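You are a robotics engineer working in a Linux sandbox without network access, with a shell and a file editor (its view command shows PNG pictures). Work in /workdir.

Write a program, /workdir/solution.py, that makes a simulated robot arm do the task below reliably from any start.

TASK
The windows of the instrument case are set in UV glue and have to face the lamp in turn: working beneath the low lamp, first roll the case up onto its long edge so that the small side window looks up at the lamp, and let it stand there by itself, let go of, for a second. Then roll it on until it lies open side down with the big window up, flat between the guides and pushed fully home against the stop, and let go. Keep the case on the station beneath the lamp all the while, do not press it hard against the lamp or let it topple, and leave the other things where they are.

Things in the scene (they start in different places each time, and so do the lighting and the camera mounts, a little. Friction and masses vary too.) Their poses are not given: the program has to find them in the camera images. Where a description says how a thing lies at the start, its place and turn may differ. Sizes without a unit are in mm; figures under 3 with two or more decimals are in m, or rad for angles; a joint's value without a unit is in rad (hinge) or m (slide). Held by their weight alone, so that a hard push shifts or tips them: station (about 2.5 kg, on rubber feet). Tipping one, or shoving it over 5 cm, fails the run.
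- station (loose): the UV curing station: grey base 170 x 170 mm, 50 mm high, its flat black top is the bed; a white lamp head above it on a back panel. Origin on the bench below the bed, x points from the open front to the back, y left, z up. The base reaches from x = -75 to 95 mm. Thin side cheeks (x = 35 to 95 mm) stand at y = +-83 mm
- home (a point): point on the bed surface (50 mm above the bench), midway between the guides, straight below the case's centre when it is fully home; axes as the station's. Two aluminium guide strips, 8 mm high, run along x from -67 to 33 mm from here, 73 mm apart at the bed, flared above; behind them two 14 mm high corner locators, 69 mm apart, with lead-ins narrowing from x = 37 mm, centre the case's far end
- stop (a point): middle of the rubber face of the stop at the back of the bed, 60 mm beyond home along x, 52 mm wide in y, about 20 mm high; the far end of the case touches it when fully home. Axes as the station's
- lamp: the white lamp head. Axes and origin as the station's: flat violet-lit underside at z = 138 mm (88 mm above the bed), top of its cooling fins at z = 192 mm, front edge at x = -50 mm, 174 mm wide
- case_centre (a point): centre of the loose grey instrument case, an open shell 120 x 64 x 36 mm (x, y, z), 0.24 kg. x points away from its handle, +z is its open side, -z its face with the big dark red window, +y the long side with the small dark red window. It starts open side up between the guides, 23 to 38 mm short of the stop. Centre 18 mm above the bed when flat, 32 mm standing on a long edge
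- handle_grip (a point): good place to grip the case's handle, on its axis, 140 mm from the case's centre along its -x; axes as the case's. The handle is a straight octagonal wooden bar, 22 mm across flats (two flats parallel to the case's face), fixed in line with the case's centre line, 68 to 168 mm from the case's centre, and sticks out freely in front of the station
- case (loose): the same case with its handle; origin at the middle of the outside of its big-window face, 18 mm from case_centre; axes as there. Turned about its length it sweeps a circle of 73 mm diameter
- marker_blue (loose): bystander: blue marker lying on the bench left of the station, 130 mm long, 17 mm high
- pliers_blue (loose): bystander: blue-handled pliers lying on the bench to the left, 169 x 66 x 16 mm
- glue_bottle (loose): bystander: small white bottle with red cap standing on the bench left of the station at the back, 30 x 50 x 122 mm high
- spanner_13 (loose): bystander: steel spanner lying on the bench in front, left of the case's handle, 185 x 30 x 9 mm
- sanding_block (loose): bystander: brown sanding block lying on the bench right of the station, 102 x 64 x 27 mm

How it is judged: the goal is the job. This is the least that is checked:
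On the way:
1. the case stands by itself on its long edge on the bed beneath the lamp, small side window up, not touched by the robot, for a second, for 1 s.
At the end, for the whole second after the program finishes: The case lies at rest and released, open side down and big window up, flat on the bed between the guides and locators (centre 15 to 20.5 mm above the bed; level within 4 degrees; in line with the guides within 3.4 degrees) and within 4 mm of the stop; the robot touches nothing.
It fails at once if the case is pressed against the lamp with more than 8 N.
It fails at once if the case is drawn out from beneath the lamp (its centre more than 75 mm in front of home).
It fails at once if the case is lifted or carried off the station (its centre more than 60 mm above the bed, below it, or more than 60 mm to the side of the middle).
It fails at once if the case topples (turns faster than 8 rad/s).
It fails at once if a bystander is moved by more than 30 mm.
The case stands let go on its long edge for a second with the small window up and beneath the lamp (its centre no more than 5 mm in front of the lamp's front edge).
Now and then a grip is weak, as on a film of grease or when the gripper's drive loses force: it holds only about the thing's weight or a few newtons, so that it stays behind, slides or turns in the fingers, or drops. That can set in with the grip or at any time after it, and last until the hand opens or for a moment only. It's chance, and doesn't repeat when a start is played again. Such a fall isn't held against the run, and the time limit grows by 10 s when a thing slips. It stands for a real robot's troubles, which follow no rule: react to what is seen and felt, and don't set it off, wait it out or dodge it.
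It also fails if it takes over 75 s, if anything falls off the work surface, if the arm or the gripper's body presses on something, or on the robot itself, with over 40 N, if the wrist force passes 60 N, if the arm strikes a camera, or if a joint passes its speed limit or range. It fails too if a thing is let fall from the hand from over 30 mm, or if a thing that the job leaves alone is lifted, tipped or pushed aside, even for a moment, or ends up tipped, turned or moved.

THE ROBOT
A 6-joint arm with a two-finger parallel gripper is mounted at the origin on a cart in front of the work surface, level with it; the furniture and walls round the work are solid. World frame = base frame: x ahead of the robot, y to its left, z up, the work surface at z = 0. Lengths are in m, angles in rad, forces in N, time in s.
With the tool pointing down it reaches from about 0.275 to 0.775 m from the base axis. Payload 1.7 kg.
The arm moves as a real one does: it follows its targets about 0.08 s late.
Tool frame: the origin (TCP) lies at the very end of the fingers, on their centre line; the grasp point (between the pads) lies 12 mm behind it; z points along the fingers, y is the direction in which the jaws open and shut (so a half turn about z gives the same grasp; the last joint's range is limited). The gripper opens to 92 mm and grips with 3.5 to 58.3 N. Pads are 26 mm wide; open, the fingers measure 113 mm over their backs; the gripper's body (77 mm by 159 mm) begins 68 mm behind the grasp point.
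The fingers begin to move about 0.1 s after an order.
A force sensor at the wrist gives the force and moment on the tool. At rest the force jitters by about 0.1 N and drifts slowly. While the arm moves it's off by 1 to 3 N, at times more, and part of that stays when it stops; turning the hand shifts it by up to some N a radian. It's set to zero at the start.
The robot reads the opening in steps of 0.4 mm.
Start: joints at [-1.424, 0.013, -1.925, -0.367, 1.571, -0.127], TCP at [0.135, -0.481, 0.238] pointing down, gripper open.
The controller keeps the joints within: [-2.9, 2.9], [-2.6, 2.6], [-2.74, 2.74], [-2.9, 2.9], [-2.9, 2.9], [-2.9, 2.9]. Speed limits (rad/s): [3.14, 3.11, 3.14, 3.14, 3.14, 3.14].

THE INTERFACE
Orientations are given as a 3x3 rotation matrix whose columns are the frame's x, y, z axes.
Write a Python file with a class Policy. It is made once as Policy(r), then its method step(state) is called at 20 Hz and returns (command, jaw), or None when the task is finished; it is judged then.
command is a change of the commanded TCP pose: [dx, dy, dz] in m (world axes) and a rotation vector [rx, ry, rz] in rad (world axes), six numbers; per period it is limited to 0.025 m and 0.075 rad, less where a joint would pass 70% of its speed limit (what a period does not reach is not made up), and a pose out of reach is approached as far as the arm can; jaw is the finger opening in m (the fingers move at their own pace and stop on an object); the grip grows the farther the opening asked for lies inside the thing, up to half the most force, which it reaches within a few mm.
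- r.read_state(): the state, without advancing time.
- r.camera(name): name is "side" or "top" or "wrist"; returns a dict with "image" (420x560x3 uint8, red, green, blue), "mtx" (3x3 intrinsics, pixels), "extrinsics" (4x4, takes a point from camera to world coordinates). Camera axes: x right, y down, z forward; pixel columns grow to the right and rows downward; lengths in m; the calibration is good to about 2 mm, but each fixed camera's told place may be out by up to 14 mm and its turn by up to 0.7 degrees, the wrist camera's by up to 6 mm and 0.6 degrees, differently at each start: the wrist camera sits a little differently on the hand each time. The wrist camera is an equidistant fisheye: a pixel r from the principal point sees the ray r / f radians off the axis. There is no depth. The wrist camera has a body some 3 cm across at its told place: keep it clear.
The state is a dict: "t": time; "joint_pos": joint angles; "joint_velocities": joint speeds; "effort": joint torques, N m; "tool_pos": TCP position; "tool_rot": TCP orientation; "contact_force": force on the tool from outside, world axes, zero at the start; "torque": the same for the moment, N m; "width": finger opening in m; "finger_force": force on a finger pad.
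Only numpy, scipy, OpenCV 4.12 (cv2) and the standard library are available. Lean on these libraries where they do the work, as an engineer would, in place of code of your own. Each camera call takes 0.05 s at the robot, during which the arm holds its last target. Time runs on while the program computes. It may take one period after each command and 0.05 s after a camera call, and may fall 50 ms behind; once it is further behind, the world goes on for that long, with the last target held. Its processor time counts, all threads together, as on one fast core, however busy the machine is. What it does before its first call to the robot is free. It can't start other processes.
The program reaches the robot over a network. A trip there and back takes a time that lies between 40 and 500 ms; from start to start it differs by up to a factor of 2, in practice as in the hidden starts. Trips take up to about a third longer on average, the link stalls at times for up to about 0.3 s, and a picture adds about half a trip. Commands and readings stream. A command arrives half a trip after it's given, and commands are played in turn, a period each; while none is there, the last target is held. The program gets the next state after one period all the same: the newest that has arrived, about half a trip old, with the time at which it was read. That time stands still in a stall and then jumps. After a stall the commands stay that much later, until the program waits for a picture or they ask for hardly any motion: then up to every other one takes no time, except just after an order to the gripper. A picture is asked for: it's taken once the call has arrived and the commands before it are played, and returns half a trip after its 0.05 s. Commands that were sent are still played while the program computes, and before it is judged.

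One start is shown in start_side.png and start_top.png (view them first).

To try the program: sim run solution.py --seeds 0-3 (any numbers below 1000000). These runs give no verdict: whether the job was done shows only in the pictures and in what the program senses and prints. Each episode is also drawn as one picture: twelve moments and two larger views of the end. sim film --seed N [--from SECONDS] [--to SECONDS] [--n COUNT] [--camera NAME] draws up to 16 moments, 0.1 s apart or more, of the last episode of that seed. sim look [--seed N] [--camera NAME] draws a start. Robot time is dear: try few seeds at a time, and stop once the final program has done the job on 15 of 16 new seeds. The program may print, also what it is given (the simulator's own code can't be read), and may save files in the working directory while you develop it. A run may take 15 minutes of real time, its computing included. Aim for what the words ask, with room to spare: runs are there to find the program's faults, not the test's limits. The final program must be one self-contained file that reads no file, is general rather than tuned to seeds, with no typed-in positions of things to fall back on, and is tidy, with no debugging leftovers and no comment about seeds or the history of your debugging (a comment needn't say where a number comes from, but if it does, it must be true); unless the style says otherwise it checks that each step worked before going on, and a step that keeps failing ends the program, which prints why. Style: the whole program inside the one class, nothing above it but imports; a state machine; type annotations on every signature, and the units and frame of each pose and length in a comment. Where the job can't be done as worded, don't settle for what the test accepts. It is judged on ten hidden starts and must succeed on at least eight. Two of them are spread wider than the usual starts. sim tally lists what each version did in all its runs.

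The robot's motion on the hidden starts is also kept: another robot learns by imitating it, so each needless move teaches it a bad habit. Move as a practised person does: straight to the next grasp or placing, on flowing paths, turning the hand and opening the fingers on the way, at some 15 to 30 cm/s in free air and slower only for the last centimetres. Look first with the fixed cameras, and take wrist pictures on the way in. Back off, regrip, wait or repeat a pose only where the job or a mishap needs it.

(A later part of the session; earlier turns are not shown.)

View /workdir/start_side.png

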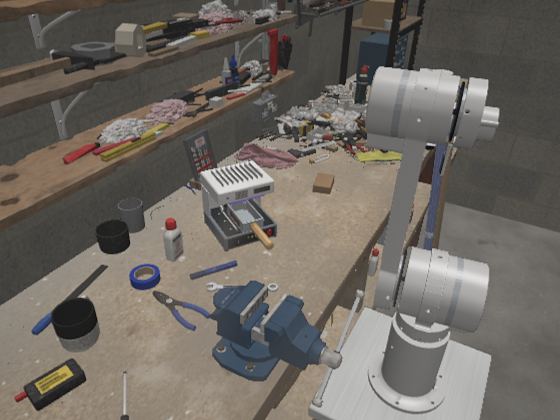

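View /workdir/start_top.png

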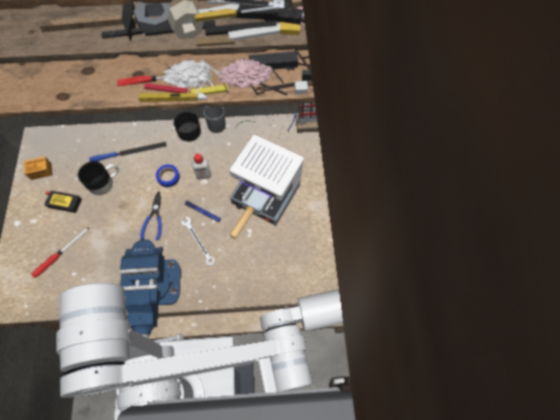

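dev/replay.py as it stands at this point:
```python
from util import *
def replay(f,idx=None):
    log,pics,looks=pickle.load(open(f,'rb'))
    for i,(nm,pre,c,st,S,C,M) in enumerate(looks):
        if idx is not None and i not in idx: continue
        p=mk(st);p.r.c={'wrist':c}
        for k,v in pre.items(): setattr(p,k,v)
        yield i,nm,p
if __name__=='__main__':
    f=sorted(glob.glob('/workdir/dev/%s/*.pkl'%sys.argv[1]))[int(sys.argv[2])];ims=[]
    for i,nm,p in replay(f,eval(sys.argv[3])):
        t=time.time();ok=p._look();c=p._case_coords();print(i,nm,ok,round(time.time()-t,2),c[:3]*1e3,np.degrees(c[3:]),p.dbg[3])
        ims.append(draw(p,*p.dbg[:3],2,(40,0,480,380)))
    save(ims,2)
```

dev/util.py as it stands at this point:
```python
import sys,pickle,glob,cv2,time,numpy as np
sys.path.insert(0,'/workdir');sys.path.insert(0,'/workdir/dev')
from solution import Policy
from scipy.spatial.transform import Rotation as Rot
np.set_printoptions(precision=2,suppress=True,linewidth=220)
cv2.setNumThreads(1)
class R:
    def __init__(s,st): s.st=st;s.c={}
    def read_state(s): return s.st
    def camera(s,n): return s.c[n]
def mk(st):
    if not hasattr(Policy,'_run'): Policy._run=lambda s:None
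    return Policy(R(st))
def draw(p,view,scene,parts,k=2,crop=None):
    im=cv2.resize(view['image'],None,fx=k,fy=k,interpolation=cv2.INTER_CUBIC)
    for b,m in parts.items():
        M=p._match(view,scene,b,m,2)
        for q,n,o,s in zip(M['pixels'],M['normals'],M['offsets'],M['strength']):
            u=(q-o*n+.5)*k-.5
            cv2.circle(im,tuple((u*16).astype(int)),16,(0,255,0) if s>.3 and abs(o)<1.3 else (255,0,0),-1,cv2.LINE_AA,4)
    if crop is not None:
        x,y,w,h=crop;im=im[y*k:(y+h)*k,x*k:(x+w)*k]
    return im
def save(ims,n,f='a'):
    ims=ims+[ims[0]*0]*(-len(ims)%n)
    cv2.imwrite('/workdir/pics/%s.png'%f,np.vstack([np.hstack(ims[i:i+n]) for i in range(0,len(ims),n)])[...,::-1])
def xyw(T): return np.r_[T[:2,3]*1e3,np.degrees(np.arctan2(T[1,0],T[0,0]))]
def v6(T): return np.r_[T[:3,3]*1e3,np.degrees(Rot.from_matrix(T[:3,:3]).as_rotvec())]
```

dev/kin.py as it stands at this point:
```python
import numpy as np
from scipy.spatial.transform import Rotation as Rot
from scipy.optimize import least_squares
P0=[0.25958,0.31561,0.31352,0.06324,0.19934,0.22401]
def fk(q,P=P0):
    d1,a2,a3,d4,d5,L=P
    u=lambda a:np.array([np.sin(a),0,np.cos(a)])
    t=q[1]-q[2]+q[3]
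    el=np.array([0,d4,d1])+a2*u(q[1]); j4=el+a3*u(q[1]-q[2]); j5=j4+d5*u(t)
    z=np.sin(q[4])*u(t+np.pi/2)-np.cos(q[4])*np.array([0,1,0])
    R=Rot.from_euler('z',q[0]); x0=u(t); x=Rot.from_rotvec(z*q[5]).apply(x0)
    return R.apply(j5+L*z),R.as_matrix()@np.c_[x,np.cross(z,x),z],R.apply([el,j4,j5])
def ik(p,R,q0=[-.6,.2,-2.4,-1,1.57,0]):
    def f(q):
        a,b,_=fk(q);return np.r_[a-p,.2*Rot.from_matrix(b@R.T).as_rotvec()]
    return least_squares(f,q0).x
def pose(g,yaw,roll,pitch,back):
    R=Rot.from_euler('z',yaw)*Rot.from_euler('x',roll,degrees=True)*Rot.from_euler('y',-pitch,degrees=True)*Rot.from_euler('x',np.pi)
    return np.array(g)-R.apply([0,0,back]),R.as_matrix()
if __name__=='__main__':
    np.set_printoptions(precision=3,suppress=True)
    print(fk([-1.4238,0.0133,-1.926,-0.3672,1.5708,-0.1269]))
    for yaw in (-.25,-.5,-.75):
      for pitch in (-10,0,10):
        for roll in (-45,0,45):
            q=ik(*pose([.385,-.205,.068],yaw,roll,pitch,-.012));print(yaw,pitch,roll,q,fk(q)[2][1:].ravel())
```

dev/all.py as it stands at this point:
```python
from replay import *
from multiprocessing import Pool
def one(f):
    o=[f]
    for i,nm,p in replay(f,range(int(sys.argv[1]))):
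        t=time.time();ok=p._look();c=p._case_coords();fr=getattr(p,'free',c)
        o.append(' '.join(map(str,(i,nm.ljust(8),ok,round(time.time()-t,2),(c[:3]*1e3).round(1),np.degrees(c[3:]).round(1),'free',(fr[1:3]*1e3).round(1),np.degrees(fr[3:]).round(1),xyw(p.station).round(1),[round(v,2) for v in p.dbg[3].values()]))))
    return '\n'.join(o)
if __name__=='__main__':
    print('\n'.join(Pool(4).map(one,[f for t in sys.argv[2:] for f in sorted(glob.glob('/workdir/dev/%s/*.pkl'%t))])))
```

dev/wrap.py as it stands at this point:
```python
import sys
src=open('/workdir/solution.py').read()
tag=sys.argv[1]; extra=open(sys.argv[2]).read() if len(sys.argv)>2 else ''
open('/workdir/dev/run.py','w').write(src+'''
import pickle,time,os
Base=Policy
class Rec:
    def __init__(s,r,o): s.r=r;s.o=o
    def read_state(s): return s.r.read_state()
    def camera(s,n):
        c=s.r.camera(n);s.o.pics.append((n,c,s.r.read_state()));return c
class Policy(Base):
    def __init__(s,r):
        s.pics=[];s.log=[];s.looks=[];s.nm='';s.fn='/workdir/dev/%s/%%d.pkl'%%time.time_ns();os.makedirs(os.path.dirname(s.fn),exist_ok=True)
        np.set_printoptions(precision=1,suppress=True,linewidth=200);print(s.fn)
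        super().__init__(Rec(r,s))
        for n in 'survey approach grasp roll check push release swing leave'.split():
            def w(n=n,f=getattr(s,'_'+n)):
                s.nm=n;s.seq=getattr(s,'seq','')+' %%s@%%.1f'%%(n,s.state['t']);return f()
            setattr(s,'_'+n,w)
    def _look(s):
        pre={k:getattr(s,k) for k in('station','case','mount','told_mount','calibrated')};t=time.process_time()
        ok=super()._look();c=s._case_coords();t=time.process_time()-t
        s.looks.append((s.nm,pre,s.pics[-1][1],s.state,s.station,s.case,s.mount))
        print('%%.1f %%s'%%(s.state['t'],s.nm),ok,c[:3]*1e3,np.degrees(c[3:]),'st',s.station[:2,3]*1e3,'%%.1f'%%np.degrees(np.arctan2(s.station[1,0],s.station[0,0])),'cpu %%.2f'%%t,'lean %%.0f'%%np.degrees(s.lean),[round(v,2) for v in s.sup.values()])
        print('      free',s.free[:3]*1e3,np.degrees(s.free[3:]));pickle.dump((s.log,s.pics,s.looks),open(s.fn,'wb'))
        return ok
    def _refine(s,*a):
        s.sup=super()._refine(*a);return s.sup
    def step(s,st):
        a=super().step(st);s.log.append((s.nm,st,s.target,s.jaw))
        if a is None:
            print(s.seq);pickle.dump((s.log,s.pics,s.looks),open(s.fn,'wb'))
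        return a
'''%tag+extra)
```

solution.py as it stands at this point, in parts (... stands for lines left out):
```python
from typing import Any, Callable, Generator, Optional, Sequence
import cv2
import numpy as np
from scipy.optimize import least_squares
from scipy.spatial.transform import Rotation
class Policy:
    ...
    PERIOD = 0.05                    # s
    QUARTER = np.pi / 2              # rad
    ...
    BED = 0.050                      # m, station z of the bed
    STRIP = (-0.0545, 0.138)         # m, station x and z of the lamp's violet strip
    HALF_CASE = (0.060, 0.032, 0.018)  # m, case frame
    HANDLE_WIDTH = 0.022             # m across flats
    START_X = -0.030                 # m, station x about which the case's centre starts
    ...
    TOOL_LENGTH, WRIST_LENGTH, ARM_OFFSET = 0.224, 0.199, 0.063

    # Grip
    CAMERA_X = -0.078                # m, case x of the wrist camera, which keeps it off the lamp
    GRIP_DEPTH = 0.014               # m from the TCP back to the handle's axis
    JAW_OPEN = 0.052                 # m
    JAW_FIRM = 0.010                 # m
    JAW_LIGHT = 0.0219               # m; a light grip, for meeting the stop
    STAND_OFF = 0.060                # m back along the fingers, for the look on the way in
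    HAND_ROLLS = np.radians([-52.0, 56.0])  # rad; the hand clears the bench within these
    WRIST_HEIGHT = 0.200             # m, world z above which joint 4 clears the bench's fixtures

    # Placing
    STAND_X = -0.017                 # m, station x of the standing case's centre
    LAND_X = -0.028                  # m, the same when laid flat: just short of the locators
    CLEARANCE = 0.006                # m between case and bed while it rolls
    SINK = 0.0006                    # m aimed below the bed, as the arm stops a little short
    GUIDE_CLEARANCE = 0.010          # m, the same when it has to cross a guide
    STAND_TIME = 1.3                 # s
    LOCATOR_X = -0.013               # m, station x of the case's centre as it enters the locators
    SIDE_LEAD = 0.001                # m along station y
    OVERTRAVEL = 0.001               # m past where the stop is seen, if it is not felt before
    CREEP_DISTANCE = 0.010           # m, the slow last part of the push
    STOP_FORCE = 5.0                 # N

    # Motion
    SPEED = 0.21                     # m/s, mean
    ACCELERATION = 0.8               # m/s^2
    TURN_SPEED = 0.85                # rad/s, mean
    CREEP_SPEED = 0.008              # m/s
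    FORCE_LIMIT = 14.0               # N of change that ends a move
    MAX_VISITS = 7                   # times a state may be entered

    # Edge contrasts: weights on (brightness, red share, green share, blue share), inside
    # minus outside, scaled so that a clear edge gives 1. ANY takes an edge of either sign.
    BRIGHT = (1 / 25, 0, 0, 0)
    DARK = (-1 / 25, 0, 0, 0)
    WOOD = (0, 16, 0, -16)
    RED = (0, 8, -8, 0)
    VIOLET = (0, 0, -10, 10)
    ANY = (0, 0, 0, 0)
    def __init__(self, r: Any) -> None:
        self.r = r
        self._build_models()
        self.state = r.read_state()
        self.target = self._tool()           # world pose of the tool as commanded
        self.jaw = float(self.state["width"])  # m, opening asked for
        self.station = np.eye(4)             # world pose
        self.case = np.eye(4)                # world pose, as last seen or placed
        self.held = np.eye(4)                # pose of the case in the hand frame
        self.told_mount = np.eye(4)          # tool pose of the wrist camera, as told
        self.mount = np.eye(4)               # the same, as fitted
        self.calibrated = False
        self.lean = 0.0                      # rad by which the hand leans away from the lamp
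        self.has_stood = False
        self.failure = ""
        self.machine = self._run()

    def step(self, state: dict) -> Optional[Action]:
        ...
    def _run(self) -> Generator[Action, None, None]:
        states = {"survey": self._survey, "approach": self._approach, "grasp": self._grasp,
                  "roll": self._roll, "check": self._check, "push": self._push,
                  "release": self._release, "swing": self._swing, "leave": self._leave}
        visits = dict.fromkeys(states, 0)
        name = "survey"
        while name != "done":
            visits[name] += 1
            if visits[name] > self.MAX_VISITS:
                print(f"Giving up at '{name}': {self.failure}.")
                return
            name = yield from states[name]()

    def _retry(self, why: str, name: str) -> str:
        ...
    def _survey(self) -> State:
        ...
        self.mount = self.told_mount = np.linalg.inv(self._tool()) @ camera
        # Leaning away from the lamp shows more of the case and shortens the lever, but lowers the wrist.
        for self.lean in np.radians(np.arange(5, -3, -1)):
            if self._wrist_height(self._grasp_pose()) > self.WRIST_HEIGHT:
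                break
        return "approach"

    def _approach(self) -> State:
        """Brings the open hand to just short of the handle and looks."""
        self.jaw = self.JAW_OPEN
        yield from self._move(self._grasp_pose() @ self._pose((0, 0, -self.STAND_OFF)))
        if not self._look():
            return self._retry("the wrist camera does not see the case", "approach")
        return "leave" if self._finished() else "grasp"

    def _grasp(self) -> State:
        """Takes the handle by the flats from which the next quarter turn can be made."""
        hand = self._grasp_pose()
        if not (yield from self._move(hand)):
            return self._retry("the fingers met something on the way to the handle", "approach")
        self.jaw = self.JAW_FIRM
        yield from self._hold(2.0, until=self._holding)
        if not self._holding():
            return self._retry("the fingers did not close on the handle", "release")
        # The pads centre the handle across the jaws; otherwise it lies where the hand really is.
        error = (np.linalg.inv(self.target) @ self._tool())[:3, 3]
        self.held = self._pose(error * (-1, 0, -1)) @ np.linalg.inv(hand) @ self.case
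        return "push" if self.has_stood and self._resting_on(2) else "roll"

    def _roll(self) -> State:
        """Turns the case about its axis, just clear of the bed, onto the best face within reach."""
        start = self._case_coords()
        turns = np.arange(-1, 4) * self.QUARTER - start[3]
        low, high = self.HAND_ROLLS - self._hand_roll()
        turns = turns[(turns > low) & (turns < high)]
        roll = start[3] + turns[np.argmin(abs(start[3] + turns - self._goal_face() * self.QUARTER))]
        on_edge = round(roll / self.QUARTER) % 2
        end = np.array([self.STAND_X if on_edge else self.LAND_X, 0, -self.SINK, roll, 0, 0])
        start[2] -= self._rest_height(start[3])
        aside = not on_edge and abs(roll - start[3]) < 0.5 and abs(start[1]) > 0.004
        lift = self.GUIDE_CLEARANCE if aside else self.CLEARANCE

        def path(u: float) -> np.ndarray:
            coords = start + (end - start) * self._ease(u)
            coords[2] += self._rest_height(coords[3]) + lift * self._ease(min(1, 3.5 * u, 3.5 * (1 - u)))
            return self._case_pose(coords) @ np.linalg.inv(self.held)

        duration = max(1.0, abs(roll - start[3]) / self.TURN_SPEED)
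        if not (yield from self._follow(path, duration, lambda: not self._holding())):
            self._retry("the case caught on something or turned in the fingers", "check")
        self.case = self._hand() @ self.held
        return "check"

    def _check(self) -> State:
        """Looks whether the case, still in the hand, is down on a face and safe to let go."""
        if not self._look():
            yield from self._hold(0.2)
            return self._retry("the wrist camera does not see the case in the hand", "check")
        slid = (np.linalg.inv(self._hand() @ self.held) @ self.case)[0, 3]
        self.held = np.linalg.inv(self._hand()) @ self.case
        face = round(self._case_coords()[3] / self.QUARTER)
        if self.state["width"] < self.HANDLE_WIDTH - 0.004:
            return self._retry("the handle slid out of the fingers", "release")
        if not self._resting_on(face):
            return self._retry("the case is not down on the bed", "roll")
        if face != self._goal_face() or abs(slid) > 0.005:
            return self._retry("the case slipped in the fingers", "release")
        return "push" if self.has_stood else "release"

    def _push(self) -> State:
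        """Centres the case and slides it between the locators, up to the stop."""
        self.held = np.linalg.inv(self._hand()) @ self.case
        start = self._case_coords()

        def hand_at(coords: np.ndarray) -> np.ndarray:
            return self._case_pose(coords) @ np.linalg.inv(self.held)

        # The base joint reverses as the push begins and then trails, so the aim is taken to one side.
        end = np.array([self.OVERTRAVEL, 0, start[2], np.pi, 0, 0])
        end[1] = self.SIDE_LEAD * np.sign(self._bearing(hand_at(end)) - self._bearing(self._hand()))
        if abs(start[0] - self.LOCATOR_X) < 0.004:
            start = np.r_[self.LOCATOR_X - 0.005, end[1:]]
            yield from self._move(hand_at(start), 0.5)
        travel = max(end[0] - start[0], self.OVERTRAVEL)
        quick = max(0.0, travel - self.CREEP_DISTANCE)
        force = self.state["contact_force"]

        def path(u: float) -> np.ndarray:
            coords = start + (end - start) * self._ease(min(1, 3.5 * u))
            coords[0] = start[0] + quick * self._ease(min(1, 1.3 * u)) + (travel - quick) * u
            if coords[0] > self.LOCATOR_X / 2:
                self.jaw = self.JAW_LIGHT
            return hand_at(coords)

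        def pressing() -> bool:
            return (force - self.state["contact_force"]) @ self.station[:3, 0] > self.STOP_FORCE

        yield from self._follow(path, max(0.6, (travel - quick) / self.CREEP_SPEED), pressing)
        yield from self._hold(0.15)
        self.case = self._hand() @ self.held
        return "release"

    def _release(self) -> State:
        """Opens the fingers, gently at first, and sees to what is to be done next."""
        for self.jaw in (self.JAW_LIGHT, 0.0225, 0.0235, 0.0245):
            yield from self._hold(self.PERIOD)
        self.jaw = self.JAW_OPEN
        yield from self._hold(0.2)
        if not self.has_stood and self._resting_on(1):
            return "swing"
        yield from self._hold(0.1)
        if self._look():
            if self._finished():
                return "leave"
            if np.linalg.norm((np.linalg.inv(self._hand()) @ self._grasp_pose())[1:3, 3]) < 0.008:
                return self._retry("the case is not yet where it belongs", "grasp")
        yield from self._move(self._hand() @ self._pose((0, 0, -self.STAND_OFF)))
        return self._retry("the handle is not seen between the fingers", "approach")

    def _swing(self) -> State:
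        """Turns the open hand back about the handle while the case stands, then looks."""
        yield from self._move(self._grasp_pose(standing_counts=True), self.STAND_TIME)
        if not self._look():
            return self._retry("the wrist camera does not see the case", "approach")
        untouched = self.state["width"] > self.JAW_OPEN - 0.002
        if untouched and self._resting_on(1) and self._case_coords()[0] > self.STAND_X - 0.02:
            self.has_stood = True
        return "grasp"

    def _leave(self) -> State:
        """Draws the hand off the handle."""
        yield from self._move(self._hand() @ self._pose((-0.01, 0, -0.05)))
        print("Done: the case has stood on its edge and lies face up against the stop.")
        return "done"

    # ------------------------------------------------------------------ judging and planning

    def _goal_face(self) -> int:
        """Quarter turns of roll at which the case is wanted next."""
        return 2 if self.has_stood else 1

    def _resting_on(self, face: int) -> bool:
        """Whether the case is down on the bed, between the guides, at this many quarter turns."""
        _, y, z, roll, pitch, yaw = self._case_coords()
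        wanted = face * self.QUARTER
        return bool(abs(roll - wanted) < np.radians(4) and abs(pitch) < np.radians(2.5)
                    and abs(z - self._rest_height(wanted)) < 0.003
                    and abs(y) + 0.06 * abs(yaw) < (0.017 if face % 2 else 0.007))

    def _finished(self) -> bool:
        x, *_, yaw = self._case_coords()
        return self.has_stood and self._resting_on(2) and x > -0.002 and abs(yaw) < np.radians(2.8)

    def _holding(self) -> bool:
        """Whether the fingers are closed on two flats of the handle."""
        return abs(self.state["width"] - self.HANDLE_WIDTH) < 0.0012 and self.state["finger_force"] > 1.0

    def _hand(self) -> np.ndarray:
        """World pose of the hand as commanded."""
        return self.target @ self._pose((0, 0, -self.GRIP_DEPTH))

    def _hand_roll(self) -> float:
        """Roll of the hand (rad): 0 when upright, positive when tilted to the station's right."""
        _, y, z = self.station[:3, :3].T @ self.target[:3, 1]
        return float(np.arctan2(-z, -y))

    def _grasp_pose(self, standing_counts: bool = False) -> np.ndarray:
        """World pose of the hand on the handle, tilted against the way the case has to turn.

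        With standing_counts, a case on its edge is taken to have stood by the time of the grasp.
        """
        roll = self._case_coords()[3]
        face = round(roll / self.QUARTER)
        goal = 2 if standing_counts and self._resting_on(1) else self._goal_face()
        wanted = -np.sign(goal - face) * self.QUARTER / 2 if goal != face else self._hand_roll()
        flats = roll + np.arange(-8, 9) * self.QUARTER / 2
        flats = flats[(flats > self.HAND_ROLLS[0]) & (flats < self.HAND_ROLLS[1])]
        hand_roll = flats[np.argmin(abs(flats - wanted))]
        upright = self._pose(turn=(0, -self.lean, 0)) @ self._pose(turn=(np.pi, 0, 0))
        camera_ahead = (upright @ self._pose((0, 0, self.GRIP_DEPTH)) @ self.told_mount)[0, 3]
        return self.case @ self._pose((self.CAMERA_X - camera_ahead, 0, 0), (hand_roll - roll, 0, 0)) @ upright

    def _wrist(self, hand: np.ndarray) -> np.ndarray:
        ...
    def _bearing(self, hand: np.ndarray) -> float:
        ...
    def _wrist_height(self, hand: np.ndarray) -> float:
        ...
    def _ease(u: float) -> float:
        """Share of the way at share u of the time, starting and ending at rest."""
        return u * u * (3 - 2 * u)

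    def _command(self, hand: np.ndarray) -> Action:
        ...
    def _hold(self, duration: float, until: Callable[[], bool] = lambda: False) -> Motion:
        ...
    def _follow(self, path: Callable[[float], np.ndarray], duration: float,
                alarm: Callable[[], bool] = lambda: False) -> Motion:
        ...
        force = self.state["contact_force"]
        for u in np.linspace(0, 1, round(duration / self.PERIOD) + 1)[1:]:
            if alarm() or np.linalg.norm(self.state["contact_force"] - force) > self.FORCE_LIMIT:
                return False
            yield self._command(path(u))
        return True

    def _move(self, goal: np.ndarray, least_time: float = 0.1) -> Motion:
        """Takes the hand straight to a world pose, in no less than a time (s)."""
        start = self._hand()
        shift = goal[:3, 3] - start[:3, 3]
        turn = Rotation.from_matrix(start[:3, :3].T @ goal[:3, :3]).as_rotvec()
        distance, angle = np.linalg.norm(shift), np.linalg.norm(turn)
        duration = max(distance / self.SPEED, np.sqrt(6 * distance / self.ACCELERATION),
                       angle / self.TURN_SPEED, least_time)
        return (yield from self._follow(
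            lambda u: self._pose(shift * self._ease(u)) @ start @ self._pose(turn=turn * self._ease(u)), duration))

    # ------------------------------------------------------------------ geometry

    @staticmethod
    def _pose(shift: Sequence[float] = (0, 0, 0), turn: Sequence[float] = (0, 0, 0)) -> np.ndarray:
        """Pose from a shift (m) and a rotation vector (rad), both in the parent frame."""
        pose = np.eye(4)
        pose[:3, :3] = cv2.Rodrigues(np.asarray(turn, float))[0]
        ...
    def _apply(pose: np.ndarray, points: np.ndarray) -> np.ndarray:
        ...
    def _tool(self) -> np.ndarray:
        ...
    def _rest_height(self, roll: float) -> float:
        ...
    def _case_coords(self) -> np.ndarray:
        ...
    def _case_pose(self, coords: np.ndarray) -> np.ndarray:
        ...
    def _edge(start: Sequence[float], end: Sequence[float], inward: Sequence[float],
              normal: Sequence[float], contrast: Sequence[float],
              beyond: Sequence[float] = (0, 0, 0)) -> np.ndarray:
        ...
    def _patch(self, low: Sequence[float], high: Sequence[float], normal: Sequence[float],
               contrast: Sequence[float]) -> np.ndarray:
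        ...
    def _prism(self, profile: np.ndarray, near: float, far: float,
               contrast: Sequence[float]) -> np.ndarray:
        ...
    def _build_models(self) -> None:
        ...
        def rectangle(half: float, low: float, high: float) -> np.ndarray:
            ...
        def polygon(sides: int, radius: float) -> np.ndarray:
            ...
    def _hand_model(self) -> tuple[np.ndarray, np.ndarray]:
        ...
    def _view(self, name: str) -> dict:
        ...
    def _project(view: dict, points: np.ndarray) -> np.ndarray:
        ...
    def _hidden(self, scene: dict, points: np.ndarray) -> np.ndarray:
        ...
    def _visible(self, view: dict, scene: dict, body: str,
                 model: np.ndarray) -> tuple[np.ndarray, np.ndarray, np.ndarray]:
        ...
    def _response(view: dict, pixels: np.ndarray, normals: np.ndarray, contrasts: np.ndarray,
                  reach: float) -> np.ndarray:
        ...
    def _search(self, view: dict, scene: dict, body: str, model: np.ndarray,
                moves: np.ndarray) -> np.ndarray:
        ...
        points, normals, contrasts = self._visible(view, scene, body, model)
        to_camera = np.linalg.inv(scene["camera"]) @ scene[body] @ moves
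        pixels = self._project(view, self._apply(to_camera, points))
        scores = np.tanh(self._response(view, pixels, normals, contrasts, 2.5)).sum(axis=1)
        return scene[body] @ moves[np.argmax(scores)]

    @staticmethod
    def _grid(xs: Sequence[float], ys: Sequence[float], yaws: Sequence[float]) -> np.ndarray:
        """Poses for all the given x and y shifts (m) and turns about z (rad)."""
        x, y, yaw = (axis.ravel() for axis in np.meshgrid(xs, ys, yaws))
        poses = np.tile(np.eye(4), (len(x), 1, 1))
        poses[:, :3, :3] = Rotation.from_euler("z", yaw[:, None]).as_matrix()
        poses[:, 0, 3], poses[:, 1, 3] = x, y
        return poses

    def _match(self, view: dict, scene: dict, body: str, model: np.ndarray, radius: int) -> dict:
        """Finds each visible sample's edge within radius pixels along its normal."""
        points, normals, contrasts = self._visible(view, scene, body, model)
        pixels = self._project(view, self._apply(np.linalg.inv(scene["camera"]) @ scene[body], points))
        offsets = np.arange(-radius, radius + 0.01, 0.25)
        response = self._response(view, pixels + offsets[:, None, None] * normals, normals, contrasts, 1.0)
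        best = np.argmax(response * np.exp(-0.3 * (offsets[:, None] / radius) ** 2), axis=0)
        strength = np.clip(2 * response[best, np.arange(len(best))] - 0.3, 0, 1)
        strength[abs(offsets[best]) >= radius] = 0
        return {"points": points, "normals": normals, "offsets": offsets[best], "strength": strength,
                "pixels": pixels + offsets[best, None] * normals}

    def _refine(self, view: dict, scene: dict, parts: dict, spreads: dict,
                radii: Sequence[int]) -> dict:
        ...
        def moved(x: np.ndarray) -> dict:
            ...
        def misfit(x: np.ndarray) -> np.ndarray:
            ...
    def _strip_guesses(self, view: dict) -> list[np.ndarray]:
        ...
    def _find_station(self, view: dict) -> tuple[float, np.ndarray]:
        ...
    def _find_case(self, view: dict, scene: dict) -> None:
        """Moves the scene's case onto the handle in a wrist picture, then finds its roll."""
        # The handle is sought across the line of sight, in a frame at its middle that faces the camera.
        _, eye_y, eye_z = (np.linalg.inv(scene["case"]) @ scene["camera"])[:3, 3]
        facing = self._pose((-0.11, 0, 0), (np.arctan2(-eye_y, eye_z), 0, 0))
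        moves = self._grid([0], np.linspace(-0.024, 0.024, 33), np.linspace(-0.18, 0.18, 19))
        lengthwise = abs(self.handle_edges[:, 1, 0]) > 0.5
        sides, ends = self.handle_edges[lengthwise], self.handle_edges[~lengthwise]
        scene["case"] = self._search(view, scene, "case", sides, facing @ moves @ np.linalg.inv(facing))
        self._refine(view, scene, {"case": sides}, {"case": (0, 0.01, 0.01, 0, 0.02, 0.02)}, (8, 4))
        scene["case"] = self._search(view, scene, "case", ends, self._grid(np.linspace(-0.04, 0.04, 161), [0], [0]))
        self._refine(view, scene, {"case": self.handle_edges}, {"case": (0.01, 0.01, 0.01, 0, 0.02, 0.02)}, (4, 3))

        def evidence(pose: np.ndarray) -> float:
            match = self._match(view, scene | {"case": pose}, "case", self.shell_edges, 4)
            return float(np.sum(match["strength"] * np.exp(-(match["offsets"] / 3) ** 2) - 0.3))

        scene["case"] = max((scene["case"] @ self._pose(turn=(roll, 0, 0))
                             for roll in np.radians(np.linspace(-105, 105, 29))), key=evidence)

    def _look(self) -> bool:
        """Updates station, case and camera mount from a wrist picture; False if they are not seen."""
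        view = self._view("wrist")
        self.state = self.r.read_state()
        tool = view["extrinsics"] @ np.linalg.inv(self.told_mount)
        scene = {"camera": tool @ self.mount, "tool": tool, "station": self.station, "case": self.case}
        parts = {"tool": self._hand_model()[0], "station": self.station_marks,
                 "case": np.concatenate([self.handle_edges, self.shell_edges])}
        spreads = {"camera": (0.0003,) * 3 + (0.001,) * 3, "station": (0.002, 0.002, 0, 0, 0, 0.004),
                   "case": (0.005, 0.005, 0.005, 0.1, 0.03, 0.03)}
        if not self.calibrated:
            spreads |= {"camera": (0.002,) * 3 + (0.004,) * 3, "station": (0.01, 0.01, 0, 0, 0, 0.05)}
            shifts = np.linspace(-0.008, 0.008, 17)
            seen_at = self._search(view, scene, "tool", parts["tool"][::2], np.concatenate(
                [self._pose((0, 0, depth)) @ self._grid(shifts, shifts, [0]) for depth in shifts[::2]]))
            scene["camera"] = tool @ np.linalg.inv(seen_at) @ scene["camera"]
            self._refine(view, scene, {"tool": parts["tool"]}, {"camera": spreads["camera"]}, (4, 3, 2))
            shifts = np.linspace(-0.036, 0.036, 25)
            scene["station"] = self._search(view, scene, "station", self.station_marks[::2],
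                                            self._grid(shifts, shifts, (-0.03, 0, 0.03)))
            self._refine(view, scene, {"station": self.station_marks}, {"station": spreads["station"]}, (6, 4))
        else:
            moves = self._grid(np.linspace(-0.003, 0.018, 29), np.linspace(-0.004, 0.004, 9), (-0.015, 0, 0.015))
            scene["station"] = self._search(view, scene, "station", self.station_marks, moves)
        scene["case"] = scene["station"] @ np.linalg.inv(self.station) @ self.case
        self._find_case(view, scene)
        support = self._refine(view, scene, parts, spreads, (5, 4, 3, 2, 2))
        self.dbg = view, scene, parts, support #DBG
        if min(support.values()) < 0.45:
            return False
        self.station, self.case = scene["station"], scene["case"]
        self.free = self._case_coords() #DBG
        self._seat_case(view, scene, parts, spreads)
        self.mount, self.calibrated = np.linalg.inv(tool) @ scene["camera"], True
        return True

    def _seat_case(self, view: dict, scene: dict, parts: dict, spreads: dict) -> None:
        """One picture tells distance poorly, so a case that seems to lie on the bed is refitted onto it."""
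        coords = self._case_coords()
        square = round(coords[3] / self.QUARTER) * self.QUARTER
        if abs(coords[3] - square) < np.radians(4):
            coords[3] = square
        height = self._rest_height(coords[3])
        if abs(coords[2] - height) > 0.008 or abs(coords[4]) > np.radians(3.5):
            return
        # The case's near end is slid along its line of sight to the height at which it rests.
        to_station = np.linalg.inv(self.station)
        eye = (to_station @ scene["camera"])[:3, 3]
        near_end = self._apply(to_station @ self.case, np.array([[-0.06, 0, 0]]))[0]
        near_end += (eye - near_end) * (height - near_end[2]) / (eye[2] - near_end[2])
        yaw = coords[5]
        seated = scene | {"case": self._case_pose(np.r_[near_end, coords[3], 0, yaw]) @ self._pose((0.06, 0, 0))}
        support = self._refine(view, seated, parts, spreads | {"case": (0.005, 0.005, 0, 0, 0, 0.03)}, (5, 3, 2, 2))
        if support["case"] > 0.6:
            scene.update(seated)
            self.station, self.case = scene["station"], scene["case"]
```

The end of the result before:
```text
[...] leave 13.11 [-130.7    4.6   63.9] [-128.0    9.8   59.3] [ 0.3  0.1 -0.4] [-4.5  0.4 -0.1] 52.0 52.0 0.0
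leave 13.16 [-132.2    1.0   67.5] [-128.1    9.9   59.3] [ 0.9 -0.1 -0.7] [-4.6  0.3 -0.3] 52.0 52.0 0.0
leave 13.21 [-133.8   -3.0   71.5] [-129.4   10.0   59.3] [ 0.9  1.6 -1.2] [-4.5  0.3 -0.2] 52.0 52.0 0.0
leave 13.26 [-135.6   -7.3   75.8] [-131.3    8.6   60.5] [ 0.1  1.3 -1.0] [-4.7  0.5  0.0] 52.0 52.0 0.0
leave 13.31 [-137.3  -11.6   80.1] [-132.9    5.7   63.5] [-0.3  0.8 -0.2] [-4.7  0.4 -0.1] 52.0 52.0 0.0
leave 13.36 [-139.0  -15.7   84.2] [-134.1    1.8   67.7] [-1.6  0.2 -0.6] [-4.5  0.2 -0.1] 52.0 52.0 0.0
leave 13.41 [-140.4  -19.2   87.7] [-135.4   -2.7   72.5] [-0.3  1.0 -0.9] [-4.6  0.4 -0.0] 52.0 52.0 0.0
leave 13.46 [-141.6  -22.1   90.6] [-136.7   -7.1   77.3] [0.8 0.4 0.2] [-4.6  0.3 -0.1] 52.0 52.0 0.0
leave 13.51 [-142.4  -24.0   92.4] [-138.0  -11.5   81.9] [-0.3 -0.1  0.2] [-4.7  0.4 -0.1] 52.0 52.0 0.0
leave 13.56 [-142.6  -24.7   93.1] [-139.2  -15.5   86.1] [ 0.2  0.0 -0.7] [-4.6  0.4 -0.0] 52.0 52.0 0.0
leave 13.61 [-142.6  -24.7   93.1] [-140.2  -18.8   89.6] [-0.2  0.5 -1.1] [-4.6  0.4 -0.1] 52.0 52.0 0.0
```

```bash
cd /workdir; python3 - <<'E'
s=open('solution.py').read()
def rep(a,b):
    global s
    assert a in s,a
    s=s.replace(a,b)
def between(a,b,new):
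    global s
    i=s.index(a);j=s.index(b,i);s=s[:i]+new+s[j:]
between("    def _approach(","    def _push(",'''    def _approach(self) -> State:
        """Brings the open hand to a little short of the handle and looks."""
        self.jaw = self.JAW_OPEN
        yield from self._move(self._grasp_pose() @ self._pose((0, 0, -self.stand_off)), arc=0.1)
        if not self._look():
            self.stand_off = min(self.stand_off + 0.02, 2 * self.STAND_OFF)
            return self._retry("the wrist camera does not see the case", "approach")
        return self._next_job()

    def _grasp(self) -> State:
        """Takes the handle by the flats from which the next quarter turn can be made."""
        hand = self._grasp_pose()
        if not (yield from self._move(hand)):
            return self._retry("the fingers met something on the way to the handle", "approach")
        self.jaw = self.JAW_FIRM
        yield from self._hold(1.0, until=self._gripping)
        if not self._gripping():
            return self._retry("the fingers have no firm grip on the handle", "release")
        # The pads centre the handle across the jaws; otherwise it lies where the hand really is.
        error = (np.linalg.inv(self.target) @ self._tool())[:3, 3]
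        self.held = self._pose(error * (-1, 0, -1)) @ np.linalg.inv(hand) @ self.case
        self.slipped = False
        return "push" if self.has_stood and self._resting_on(2) else "roll"

    def _roll(self) -> State:
        """Turns the case about its axis, just clear of the bed, towards the face it is wanted on.

        After a slip it only puts the case down on the nearest face.
        """
        start = self._case_coords()
        wanted = start[3] if self.slipped else self._goal_face() * self.QUARTER
        rolls = np.arange(-2, 5) * self.QUARTER
        roll = self._nearest(rolls, wanted, self.HAND_ROLLS - self._hand_roll() + start[3])
        on_edge = round(roll / self.QUARTER) % 2
        end = np.array([self.STAND_X if on_edge else self.LAND_X, 0, -self.SINK, roll, 0, 0])
        start[2] -= self._rest_height(start[3])
        lift = self.SLIP_CLEARANCE if self.slipped else self.CLEARANCE
        if not on_edge and abs(roll - start[3]) < 0.5 and self._offside() > self.FLAT_PLAY:
            lift = self.GUIDE_CLEARANCE

        def path(u: float) -> np.ndarray:
            coords = start + (end - start) * self._ease(1.06 * u - 0.06)
            coords[2] += self._rest_height(coords[3]) + lift * self._ease(4 * min(u, 1 - u))
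            return self._case_pose(coords) @ np.linalg.inv(self.held)

        duration = max(1.0, abs(roll - start[3]) / self.TURN_SPEED)
        whole = yield from self._follow(path, duration, lambda: not (self.slipped or self._on_flats()))
        self.case = self._hand() @ self.held
        if not whole:
            self.slipped = True
            yield from self._hold(0.2)
            return self._retry("the case turned in the fingers or caught on something", "check")
        return "check"

    def _check(self) -> State:
        """Looks whether the case, still in the hand, is down on a face and safe to let go."""
        yield from ()
        seen = self._look()
        slide = (np.linalg.inv(self._hand() @ self.held) @ self.case)[0, 3]
        self.held = np.linalg.inv(self._hand()) @ self.case
        face = round(self._case_coords()[3] / self.QUARTER)
        if self.state["width"] < self.HANDLE_WIDTH - 0.004:
            return self._retry("the handle has left the fingers", "release")
        if not self._resting_on(face):
            self.slipped = True
            return self._retry("the case is not down on the bed", "roll")
        if not seen:
            return self._retry("the wrist camera does not see the case in the hand", "release")
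        if self.slipped or face != self._goal_face() or abs(slide) > 0.005 or not self._gripping():
            return self._retry("the case needs a fresh grip", "release")
        return "push" if self.has_stood else "release"

''')
between("    def _release(","    def _leave(",'''    def _release(self) -> State:
        """Opens the fingers, gently at first, and looks unless the case was just seen standing."""
        for self.jaw in (self.JAW_LIGHT, 0.0225, 0.0235, 0.0245):
            yield from self._hold(self.PERIOD)
        self.jaw = self.JAW_OPEN
        yield from self._hold(0.2)
        if self._next_job() == "swing" and self._between_fingers():
            return "swing"
        yield from self._hold(0.1)
        if not (self._look() and self._between_fingers()):
            return "withdraw"
        if self._next_job() == "grasp":
            return self._retry("the case is not yet where it belongs", "grasp")
        return self._next_job()

    def _swing(self) -> State:
        """Turns the open hand back about the handle while the case stands, then looks."""
        clear = yield from self._move(self._grasp_pose(), least_time=self.STAND_TIME)
        if not (clear and self._look() and self._between_fingers()):
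            return "withdraw"
        self.has_stood = self._standing() and self.state["width"] > self.JAW_OPEN - 0.002
        return "grasp" if self.has_stood else self._retry("the case did not stay standing", "grasp")

    def _withdraw(self) -> State:
        """Draws the open hand back from a handle that is not where it should be."""
        yield from self._move(self._hand() @ self._pose((0, 0, -self.STAND_OFF)))
        self._look()
        return self._retry("the handle was not seen between the fingers", "approach")

''')
rep('''"release": self._release, "swing": self._swing, "leave": self._leave}''','''"release": self._release, "swing": self._swing, "withdraw": self._withdraw,
                  "leave": self._leave}''')
between("    def _resting_on(","    def _hand(",'''    def _next_job(self) -> str:
        """The state that the case, lying let go, calls for."""
        x, *_, yaw = self._case_coords()
        if self.has_stood and self._resting_on(2) and x > -0.002 and abs(yaw) < np.radians(2.8):
            return "leave"
        return "swing" if self._standing() and not self.has_stood else "grasp"

    def _offside(self) -> float:
        """How far (m, station y) the worse end of the case is from the middle of the bed."""
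        _, y, *_, yaw = self._case_coords()
        return float(abs(y) + self.HALF_CASE[0] * abs(yaw))

    def _resting_on(self, face: int) -> bool:
        """Whether the case is down on the bed, between the guides, at this many quarter turns."""
        _, _, z, roll, pitch, _ = self._case_coords()
        wanted = face * self.QUARTER
        return bool(abs(roll - wanted) < np.radians(4) and abs(pitch) < np.radians(2.5)
                    and abs(z - self._rest_height(wanted)) < 0.003
                    and self._offside() < (self.EDGE_PLAY if face % 2 else self.FLAT_PLAY))

    def _standing(self) -> bool:
        """Whether the case stands on its edge, small window up, well beneath the lamp."""
        return self._resting_on(1) and bool(self._case_coords()[0] > self.STAND_X - 0.02)

    def _between_fingers(self) -> bool:
        """Whether the handle lies so near the hand's centre that the open hand can turn about it."""
        return bool(np.linalg.norm((np.linalg.inv(self.case) @ self._hand())[1:3, 3]) < 0.008)

    def _on_flats(self) -> bool:
        """Whether the opening is that of two flats of the handle."""
        return abs(self.state["width"] - self.HANDLE_WIDTH) < 0.0006

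    def _gripping(self) -> bool:
        return self._on_flats() and self.state["finger_force"] > self.FIRM_FORCE

    @staticmethod
    def _nearest(angles: np.ndarray, wanted: float, limits: np.ndarray) -> float:
        """Of the angles between two limits, the one nearest to the wanted (all rad)."""
        angles = angles[(angles > limits[0]) & (angles < limits[1])]
        return float(angles[np.argmin(abs(angles - wanted))])

''')
between("    def _grasp_pose(","        upright =",'''    def _grasp_pose(self) -> np.ndarray:
        """World pose of the hand on the handle, tilted against the way the case has to turn next."""
        roll = self._case_coords()[3]
        to_go = (2 if self._standing() else self._goal_face()) - round(roll / self.QUARTER)
        wanted = -np.sign(to_go) * self.QUARTER / 2 if to_go else self._hand_roll()
        hand_roll = self._nearest(roll + np.arange(-8, 9) * self.QUARTER / 2, wanted, self.HAND_ROLLS)
''')
rep('''        return u * u * (3 - 2 * u)''','''        u = min(max(u, 0.0), 1.0)
        return u * u * (3 - 2 * u)''')
rep("self._ease(min(1, 3.5 * u))","self._ease(3.5 * u)");rep("self._ease(min(1, 1.3 * u))","self._ease(1.3 * u)")
rep("yield from self._move(hand_at(start), 0.5)","yield from self._move(hand_at(start), least_time=0.5)")
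between("    def _move(","    # ------------------------------------------------------------------ geometry",'''    def _move(self, goal: np.ndarray, least_time: float = 0.1, arc: float = 0.0) -> Motion:
        """Takes the hand to a world pose, in no less than a time (s), rising by arc times the distance."""
        start = self._hand()
        shift = goal[:3, 3] - start[:3, 3]
        turn = Rotation.from_matrix(start[:3, :3].T @ goal[:3, :3]).as_rotvec()
        distance = np.linalg.norm(shift)

        def path(u: float) -> np.ndarray:
            share = self._ease(u)
            rise = 4 * share * (1 - share) * arc * distance
            return self._pose(shift * share + (0, 0, rise)) @ start @ self._pose(turn=turn * share)

        duration = max(distance / self.SPEED, np.sqrt(6 * distance / self.ACCELERATION),
                       np.linalg.norm(turn) / self.TURN_SPEED, least_time)
        return (yield from self._follow(path, duration))

''')
rep("STAND_OFF = 0.060","STAND_OFF = 0.080")
rep("    STAND_OFF =","    FIRM_FORCE = 15.0                # N on a pad; less is a weak grip\n    STAND_OFF =")
rep("    GUIDE_CLEARANCE =","    SLIP_CLEARANCE = 0.002           # m, the same when it is put down after a slip\n    GUIDE_CLEARANCE =")
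rep("    STAND_TIME =","    FLAT_PLAY = 0.007                # m in station y within which it lies between the guides\n    EDGE_PLAY = 0.017                # m, the same on its edge\n    STAND_TIME =")
rep("MAX_VISITS = 7 ","MAX_VISITS = 9 ")
rep("        self.has_stood = False\n","        self.stand_off = self.STAND_OFF      # m back along the fingers\n        self.slipped = False                 # whether the case has moved in the present grip\n        self.has_stood = False\n")
rep('''        moves = self._grid([0], np.linspace(-0.024, 0.024, 33), np.linspace(-0.18, 0.18, 19))
''','''        moves = self._grid([0], np.linspace(-0.044, 0.044, 45), np.linspace(-0.21, 0.21, 15), np.linspace(-0.024, 0.024, 5))
''')
rep('''self._search(view, scene, "case", sides, facing''','''self._search(view, scene, "case", sides[::2], facing''')
between("    def _grid(","    def _match(",'''    def _grid(xs: Sequence[float], ys: Sequence[float], yaws: Sequence[float],
              zs: Sequence[float] = (0,)) -> np.ndarray:
        """Poses for all the given shifts (m) and turns about z (rad), in their parent frame."""
        x, y, z, yaw = (axis.ravel() for axis in np.meshgrid(xs, ys, zs, yaws))
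        poses = np.tile(np.eye(4), (len(x), 1, 1))
        poses[:, :3, :3] = Rotation.from_rotvec(np.outer(yaw, (0, 0, 1))).as_matrix()
        poses[:, :3, 3] = np.c_[x, y, z]
        return poses

''')
rep('''parts["tool"][::2], np.concatenate(
                [self._pose((0, 0, depth)) @ self._grid(shifts, shifts, [0]) for depth in shifts[::2]]))''','''parts["tool"][::2], self._grid(shifts, shifts, [0], shifts[::2]))''')
rep("> 0.008 or abs(coords[4]) > np.radians(3.5)","> 0.010 or abs(coords[4]) > np.radians(4.5)")
open('solution.py','w').write(s)
E
sed -i "s/swing leave'/swing withdraw leave'/" dev/wrap.py
cd dev; cat > stress.py <<'E'
from replay import *
from multiprocessing import Pool
def one(a):
    f,seed=a;rng=np.random.default_rng(seed);o=[]
    looks=pickle.load(open(f,'rb'))[2]
    for i,nm,p in replay(f,range(5)):
        S,C=looks[i][4:6];c=dict(p.r.c['wrist']);im=c['image'].astype(float)
        g=rng.uniform(.55,1.3);hz=rng.uniform(0,.25);im=(im*g*rng.uniform(.92,1.08,3))*(1-hz)+hz*130+rng.normal(0,2,im.shape)
        c['image']=np.clip(im,0,255).astype(np.uint8);p.r.c['wrist']=c
        if i==0:
            d=np.r_[rng.uniform(-.032,.032,2),0];p.station=S@p._pose(d,(0,0,rng.uniform(-.035,.035)));p.case=p.station@p._pose((-.03,0,.068))
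        else:
            p.station=S@p._pose((rng.uniform(-.012,0),rng.uniform(-.002,.002),0));p.case=C;cc=p._case_coords()
            d=np.r_[rng.uniform(-1,1,3)*[.022,.02,.012],rng.uniform(-1,1,3)*[1.6,.06,.06]];p.case=p._case_pose(cc+d)
        ok=p._look();e=v6(np.linalg.inv(C)@p.case);es=v6(np.linalg.inv(S)@p.station)
        bad=not ok or abs(e[:3]).max()>2 or abs(e[3:]).max()>2 or abs(es).max()>1.5
        o.append((bad,f[-10:],seed,i,nm,ok,round(g,2),round(hz,2),(d*1e3).round(),e,es[[0,1,5]],[round(v,2) for v in p.dbg[3].values()]))
    return o
if __name__=='__main__':
    fs=[f for t in sys.argv[2:] for f in sorted(glob.glob('/workdir/dev/%s/*.pkl'%t))]
    R=sum(Pool(4).map(one,[(f,k*100+j) for j,f in enumerate(fs) for k in range(int(sys.argv[1]))]),[])
    for r in R:
        if r[0]: print(*r[1:])
    print(sum(r[0] for r in R),len(R))
E
time OMP_NUM_THREADS=1 python3 stress.py 10 r3
cat > reach.py <<'E'
from util import *
from kin import fk,ik
d=pickle.load(open(sorted(glob.glob('d0/*.pkl'))[0],'rb'))
for x,y,yaw in [(.55,-.28,-27),(.47,-.28,-30),(.48,-.36,-20),(.48,-.2,-42),(.5,-.2,-10),(.66,-.3,-12),(.65,-.38,-42),(.6,-.1,-30),(.55,-.39,-10),(.5,-.12,-20)]:
    p=mk(d['state']);p.r.c=d;S=p._pose((x,y,0),(0,0,np.radians(yaw)));p._find_station=lambda v:(1,S);p._look=lambda:True
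    q=d['state']['joint_pos'];Q=[];J=[];clear=1;cam=1;mx=0
    def step(p=p):
        st=dict(d['state']);st['tool_pos']=p.target[:3,3];st['tool_rot']=p.target[:3,:3];st['width']=max(p.jaw,.022);st['finger_force']=29;return st
    st=d['state']
    while (a:=p.step(st)) is not None and len(Q)<330:
        st=step();q=ik(p.target[:3,3],p.target[:3,:3],q);Q.append(q);J.append(fk(q)[2][1]);mx=max(mx,np.linalg.norm(a[0][3:])/.075,np.linalg.norm(a[0][:3])/.025)
        c=(np.linalg.inv(S)@p.target@p.told_mount)[:3,3];cam=min(cam,np.linalg.norm(np.maximum(0,np.maximum([-.055,-.087,.138]-c,c-[.09,.087,.183]))))
    Q=np.array(Q);J=np.array(J);print(x,y,yaw,'lean',np.degrees(p.lean).round(),'n',len(Q),'|q|',abs(Q).max(0),'v',abs(np.diff(Q,axis=0)).max().round(3)*20,'j4',J[J[:,2].argmin()].round(3)*1e3,'cam',round(cam*1e3),'cmd',round(mx,2))
E
python3 reach.py | grep -v Done
```

```text
784568.pkl 300 4 release True 0.72 0.14 [  11.  -11.    7. -945.   34.   29.] [-0.34  1.66 -2.27  4.16 -0.01 -0.23] [0.14 0.04 0.02] [0.98, 0.9, 0.91]
784568.pkl 400 2 swing True 1.02 0.23 [   -3.     8.     7. -1418.   -14.    54.] [  -0.01    0.     -0.05 -180.      0.      0.01] [-0.01 -0.02 -0.01] [0.99, 0.99, 0.93]
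784568.pkl 500 2 swing True 1.25 0.11 [   7.  -11.    5. 1390.   39.  -41.] [  -0.01    0.      0.1  -180.     -0.     -0.07] [-0.03 -0.04 -0.01] [0.99, 0.99, 0.98]
784568.pkl 500 3 check True 1.22 0.2 [ 13.  19.   8. 345. -18.  55.] [  1.43 -10.92  10.96  13.15  -2.05  -1.43] [ 0.47 -0.67 -0.57] [0.99, 0.95, 0.65]
784568.pkl 800 1 check False 1.0 0.12 [   4.  -15.   -5. -429.   17.   59.] [  3.85  -5.36  15.   -24.6    3.55  -0.21] [-9.49 -1.23  0.  ] [0.96, 1.0, 0.4]
784568.pkl 800 3 check True 1.03 0.17 [  18.   -1.   -3. 1422.    1.  -18.] [   0.08    0.08    0.   -180.     -0.08   -0.  ] [ 0.36 -0.46 -0.39] [0.99, 1.0, 0.96]
465410.pkl 101 0 approach True 1.26 0.09 [ 28. -19.   0.] [  2.8  -13.58 -16.99 -13.2    1.06  -0.44] [0.09 0.05 0.07] [1.0, 0.79, 0.78]
465410.pkl 101 1 check True 0.65 0.14 [   10.    -1.     3. -1356.    18.    40.] [ -0.42   2.37   2.02 -49.93   0.22   0.1 ] [ 0.39 -0.43 -0.28] [0.94, 0.96, 0.74]
465410.pkl 201 3 check True 1.08 0.24 [  7.   8.   2. 315. -59.  16.] [  2.88  -9.95  10.16 -76.8   -0.06   1.56] [ 0.49 -0.72 -0.62] [0.97, 0.8, 0.65]
465410.pkl 201 4 release True 0.81 0.1 [  -1.  -19.   10. -946.   60.   33.] [-0.55  1.75 -2.25  4.11 -0.01 -0.16] [0.11 0.04 0.01] [0.98, 0.89, 0.84]
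465410.pkl 601 3 check True 1.17 0.24 [  13.   12.  -10. -220.   -6.   59.] [  3.21 -21.6   15.78   7.95  -1.76  -2.2 ] [ 0.47 -0.73 -0.62] [0.99, 0.88, 0.5]
465410.pkl 601 4 release True 0.56 0.23 [  12.    3.   -0. 1409.   -8.   -3.] [  -0.14    0.28    0.   -180.     -0.16   -0.  ] [-0.13  0.01 -0.01] [0.94, 0.87, 0.92]
465410.pkl 701 3 check True 0.62 0.04 [   21.     7.    -2. -1399.    16.    -8.] [   1.86  -11.23   12.85 -141.92    0.91   -3.85] [ 0.45 -0.7  -0.6 ] [0.94, 0.94, 0.6]
465410.pkl 801 1 check True 0.78 0.21 [   12.    18.    -6. -1089.   -29.    45.] [  3.49 -15.99 -14.44 -39.35  -0.03  -0.4 ] [-0.04  0.05  0.01] [0.94, 0.91, 0.5]
566446.pkl 2 4 release True 1.12 0.09 [  -3.    6.   -7. -270.   34.    7.] [  2.47 -19.07  13.53  10.52  -0.29  -2.04] [-0.21  0.17 -0.  ] [0.99, 0.89, 0.64]
566446.pkl 102 2 swing True 0.55 0.17 [   21.    17.    -8. -1145.    49.   -40.] [   0.94  -14.9    14.02 -133.74    2.95   -6.88] [ 0.05 -0.03 -0.01] [0.98, 0.96, 0.53]
566446.pkl 202 1 check True 1.23 0.07 [ 13.   3. -10. 395. -19. -28.] [  3.85 -17.62 -16.01 -36.36  -0.35  -0.37] [-0.18  0.43  0.36] [0.99, 0.97, 0.52]
566446.pkl 202 4 release True 0.93 0.05 [ 20. -14.   1. 370. -35.  14.] [-0.45  1.71 -2.4   4.39 -0.01 -0.27] [0.09 0.04 0.03] [0.99, 0.89, 0.88]
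566446.pkl 402 1 check True 1.06 0.04 [    6.    -1.    -9. -1169.    -6.    21.] [ -0.41   2.41   2.75 -49.78  -0.06  -0.03] [ 0.14 -0.    0.02] [0.99, 0.97, 0.68]
566446.pkl 402 3 check True 1.21 0.24 [   -9.    19.     8. -1259.    20.    13.] [  2.24 -15.1   17.42 179.12  -1.93   4.68] [ 0.45 -0.74 -0.61] [0.98, 0.9, 0.63]
566446.pkl 702 4 release True 0.92 0.22 [-15.  -8.  -5. 407.  33. -25.] [-0.49  1.78 -2.71  4.98 -0.02 -0.4 ] [0.11 0.04 0.01] [0.99, 0.9, 0.74]
566446.pkl 802 1 check True 0.79 0.25 [ 14. -16.  -2. 853. -15. -16.] [ -0.27   1.5    2.96 -53.5   -0.66  -0.33] [0.05 0.02 0.01] [0.99, 0.97, 0.84]
566446.pkl 902 3 check True 0.96 0.02 [ -16.   10.  -11. -162.   51.   40.] [  3.28 -25.03  18.93  12.57  -2.24  -2.55] [ 0.32 -0.63 -0.52] [0.98, 0.89, 0.48]
566446.pkl 902 4 release True 0.55 0.13 [ -11.   18.   -8. -420.   13.    1.] [-0.56  2.08 -2.39  4.39 -0.01 -0.18] [0.01 0.03 0.01] [0.99, 0.87, 0.84]
962121.pkl 3 3 check True 0.62 0.08 [ -10.   12.   -4. -144.    1.   40.] [  2.79 -22.85  17.34  12.02  -1.96  -2.05] [ 0.01 -0.02 -0.04] [1.0, 0.88, 0.51]
962121.pkl 103 3 check True 1.21 0.22 [    3.   -14.    -2. -1363.   -22.    17.] [  -0.35    1.5    -2.4  -175.6     0.45   -0.02] [ 0.45 -0.58 -0.44] [1.0, 1.0, 0.56]
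962121.pkl 103 4 release True 0.62 0.11 [-18.  10.  -8. 886.  24.  14.] [-0.46  1.81 -2.44  4.48 -0.01 -0.34] [0.04 0.03 0.01] [1.0, 0.95, 0.91]
962121.pkl 203 2 swing False 1.2 0.21 [ -6. -16.  -1. 146.  39. -24.] [-5.63 -1.32 15.76  8.41 -1.52 -2.1 ] [-10.48  -1.88   0.  ] [0.99, 0.97, 0.39]
962121.pkl 203 4 release True 1.18 0.05 [    2.     9.   -10. -1253.    -7.     2.] [   1.02   -9.54    9.63 -167.24    1.44   -2.56] [-0.17  0.18  0.02] [1.0, 0.94, 0.79]
962121.pkl 303 0 approach True 0.71 0.1 [-19. -12.   0.] [  1.25 -11.31 -15.67 -12.44  -0.1    0.31] [-0.    0.09  0.07] [1.0, 0.93, 0.73]
962121.pkl 403 0 approach True 0.68 0.23 [-24.   1.   0.] [  1.25 -10.41 -14.87 -11.91  -0.08   0.38] [0.07 0.2  0.15] [1.0, 0.94, 0.69]
962121.pkl 403 3 check False 1.13 0.19 [   21.   -16.     4. -1278.    30.    -1.] [ 20.96  16.36  -4.33 -73.19  -1.53  -1.04] [-11.98  -0.89   0.  ] [1.0, 0.66, 0.34]
962121.pkl 503 1 check True 1.1 0.11 [ -5. -10.  -3.  87. -46.   1.] [ -0.12   1.96   1.98 -51.71  -0.07  -0.03] [ 0.1  -0.01  0.03] [0.98, 0.96, 0.81]
962121.pkl 503 4 release True 1.13 0.23 [-11.  19.  -6. 526.  11.  58.] [-0.42  1.82 -2.35  4.3  -0.01 -0.3 ] [0.04 0.03 0.03] [1.0, 0.95, 0.92]
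962121.pkl 603 0 approach True 0.7 0.1 [-3. 17.  0.] [  1.16 -10.74 -15.21 -12.04   0.12   0.27] [0.01 0.13 0.1 ] [1.0, 0.93, 0.75]
962121.pkl 703 4 release True 1.04 0.25 [ -17.   -9.   -5. -915.   49.   43.] [-0.44  1.78 -2.36  4.33 -0.01 -0.32] [0.03 0.04 0.01] [1.0, 0.95, 0.92]
962121.pkl 803 0 approach True 0.96 0.13 [ -4. -22.   0.] [  1.23 -10.66 -15.11 -11.98  -0.12   0.42] [-0.01  0.07  0.07] [1.0, 0.93, 0.76]
962121.pkl 803 4 release True 1.15 0.23 [    9.     1.    11. -1274.    18.   -13.] [  -0.39    1.76   -2.37 -175.67    0.46   -0.02] [0.02 0.03 0.02] [1.0, 0.95, 0.95]
962121.pkl 903 1 check True 0.76 0.22 [ 20.  17.   4. 445.  38. -32.] [ -0.17   2.18   2.62 -50.76  -0.16  -0.08] [ 0.29 -0.31 -0.2 ] [0.98, 0.93, 0.74]
39 200
0.55 -0.28 -27 lean 5.0 n 231 |q| [1.42 0.55 2.35 1.25 2.31 0.61] v 1.4000000000000001 j4 [266. -11. 229.] cam 35 cmd 0.9
0.47 -0.28 -30 lean 5.0 n 228 |q| [1.42 0.46 2.59 1.38 2.28 0.73] v 1.4000000000000001 j4 [200.   1. 232.] cam 35 cmd 0.9
0.48 -0.36 -20 lean -2.0 n 220 |q| [1.42 0.72 2.5  1.77 2.08 0.99] v 1.46 j4 [203. -55. 183.] cam 31 cmd 0.9
0.48 -0.2 -42 lean 5.0 n 238 |q| [1.42 0.59 2.77 1.79 2.36 0.9 ] v 1.3800000000000001 j4 [139. -61. 213.] cam 35 cmd 0.9
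0.5 -0.2 -10 lean 0.0 n 230 |q| [1.42 0.63 2.65 1.76 2.13 0.97] v 1.48 j4 [161.  25. 202.] cam 32 cmd 0.9
0.66 -0.3 -12 lean -2.0 n 233 |q| [1.42 0.75 2.19 1.27 2.17 0.83] v 1.26 j4 [335. -52. 200.] cam 31 cmd 0.9
0.65 -0.38 -42 lean 5.0 n 237 |q| [1.42 0.8  2.02 1.12 2.36 0.57] v 1.3800000000000001 j4 [ 307. -242.  210.] cam 35 cmd 0.9
0.6 -0.1 -30 lean 5.0 n 248 |q| [1.42 0.69 2.48 1.72 2.36 0.85] v 1.34 j4 [200. -41. 190.] cam 37 cmd 0.9
0.55 -0.39 -10 lean -2.0 n 220 |q| [1.42 0.9  2.35 1.87 2.03 1.06] v 1.7000000000000002 j4 [ 255. -105.  144.] cam 31 cmd 0.9
0.5 -0.12 -20 lean 5.0 n 239 |q| [1.42 0.54 2.72 1.34 2.32 0.63] v 1.42 j4 [189.  72. 268.] cam 35 cmd 0.9

real	0m46.090s
user	2m24.979s
sys	0m4.768s
```

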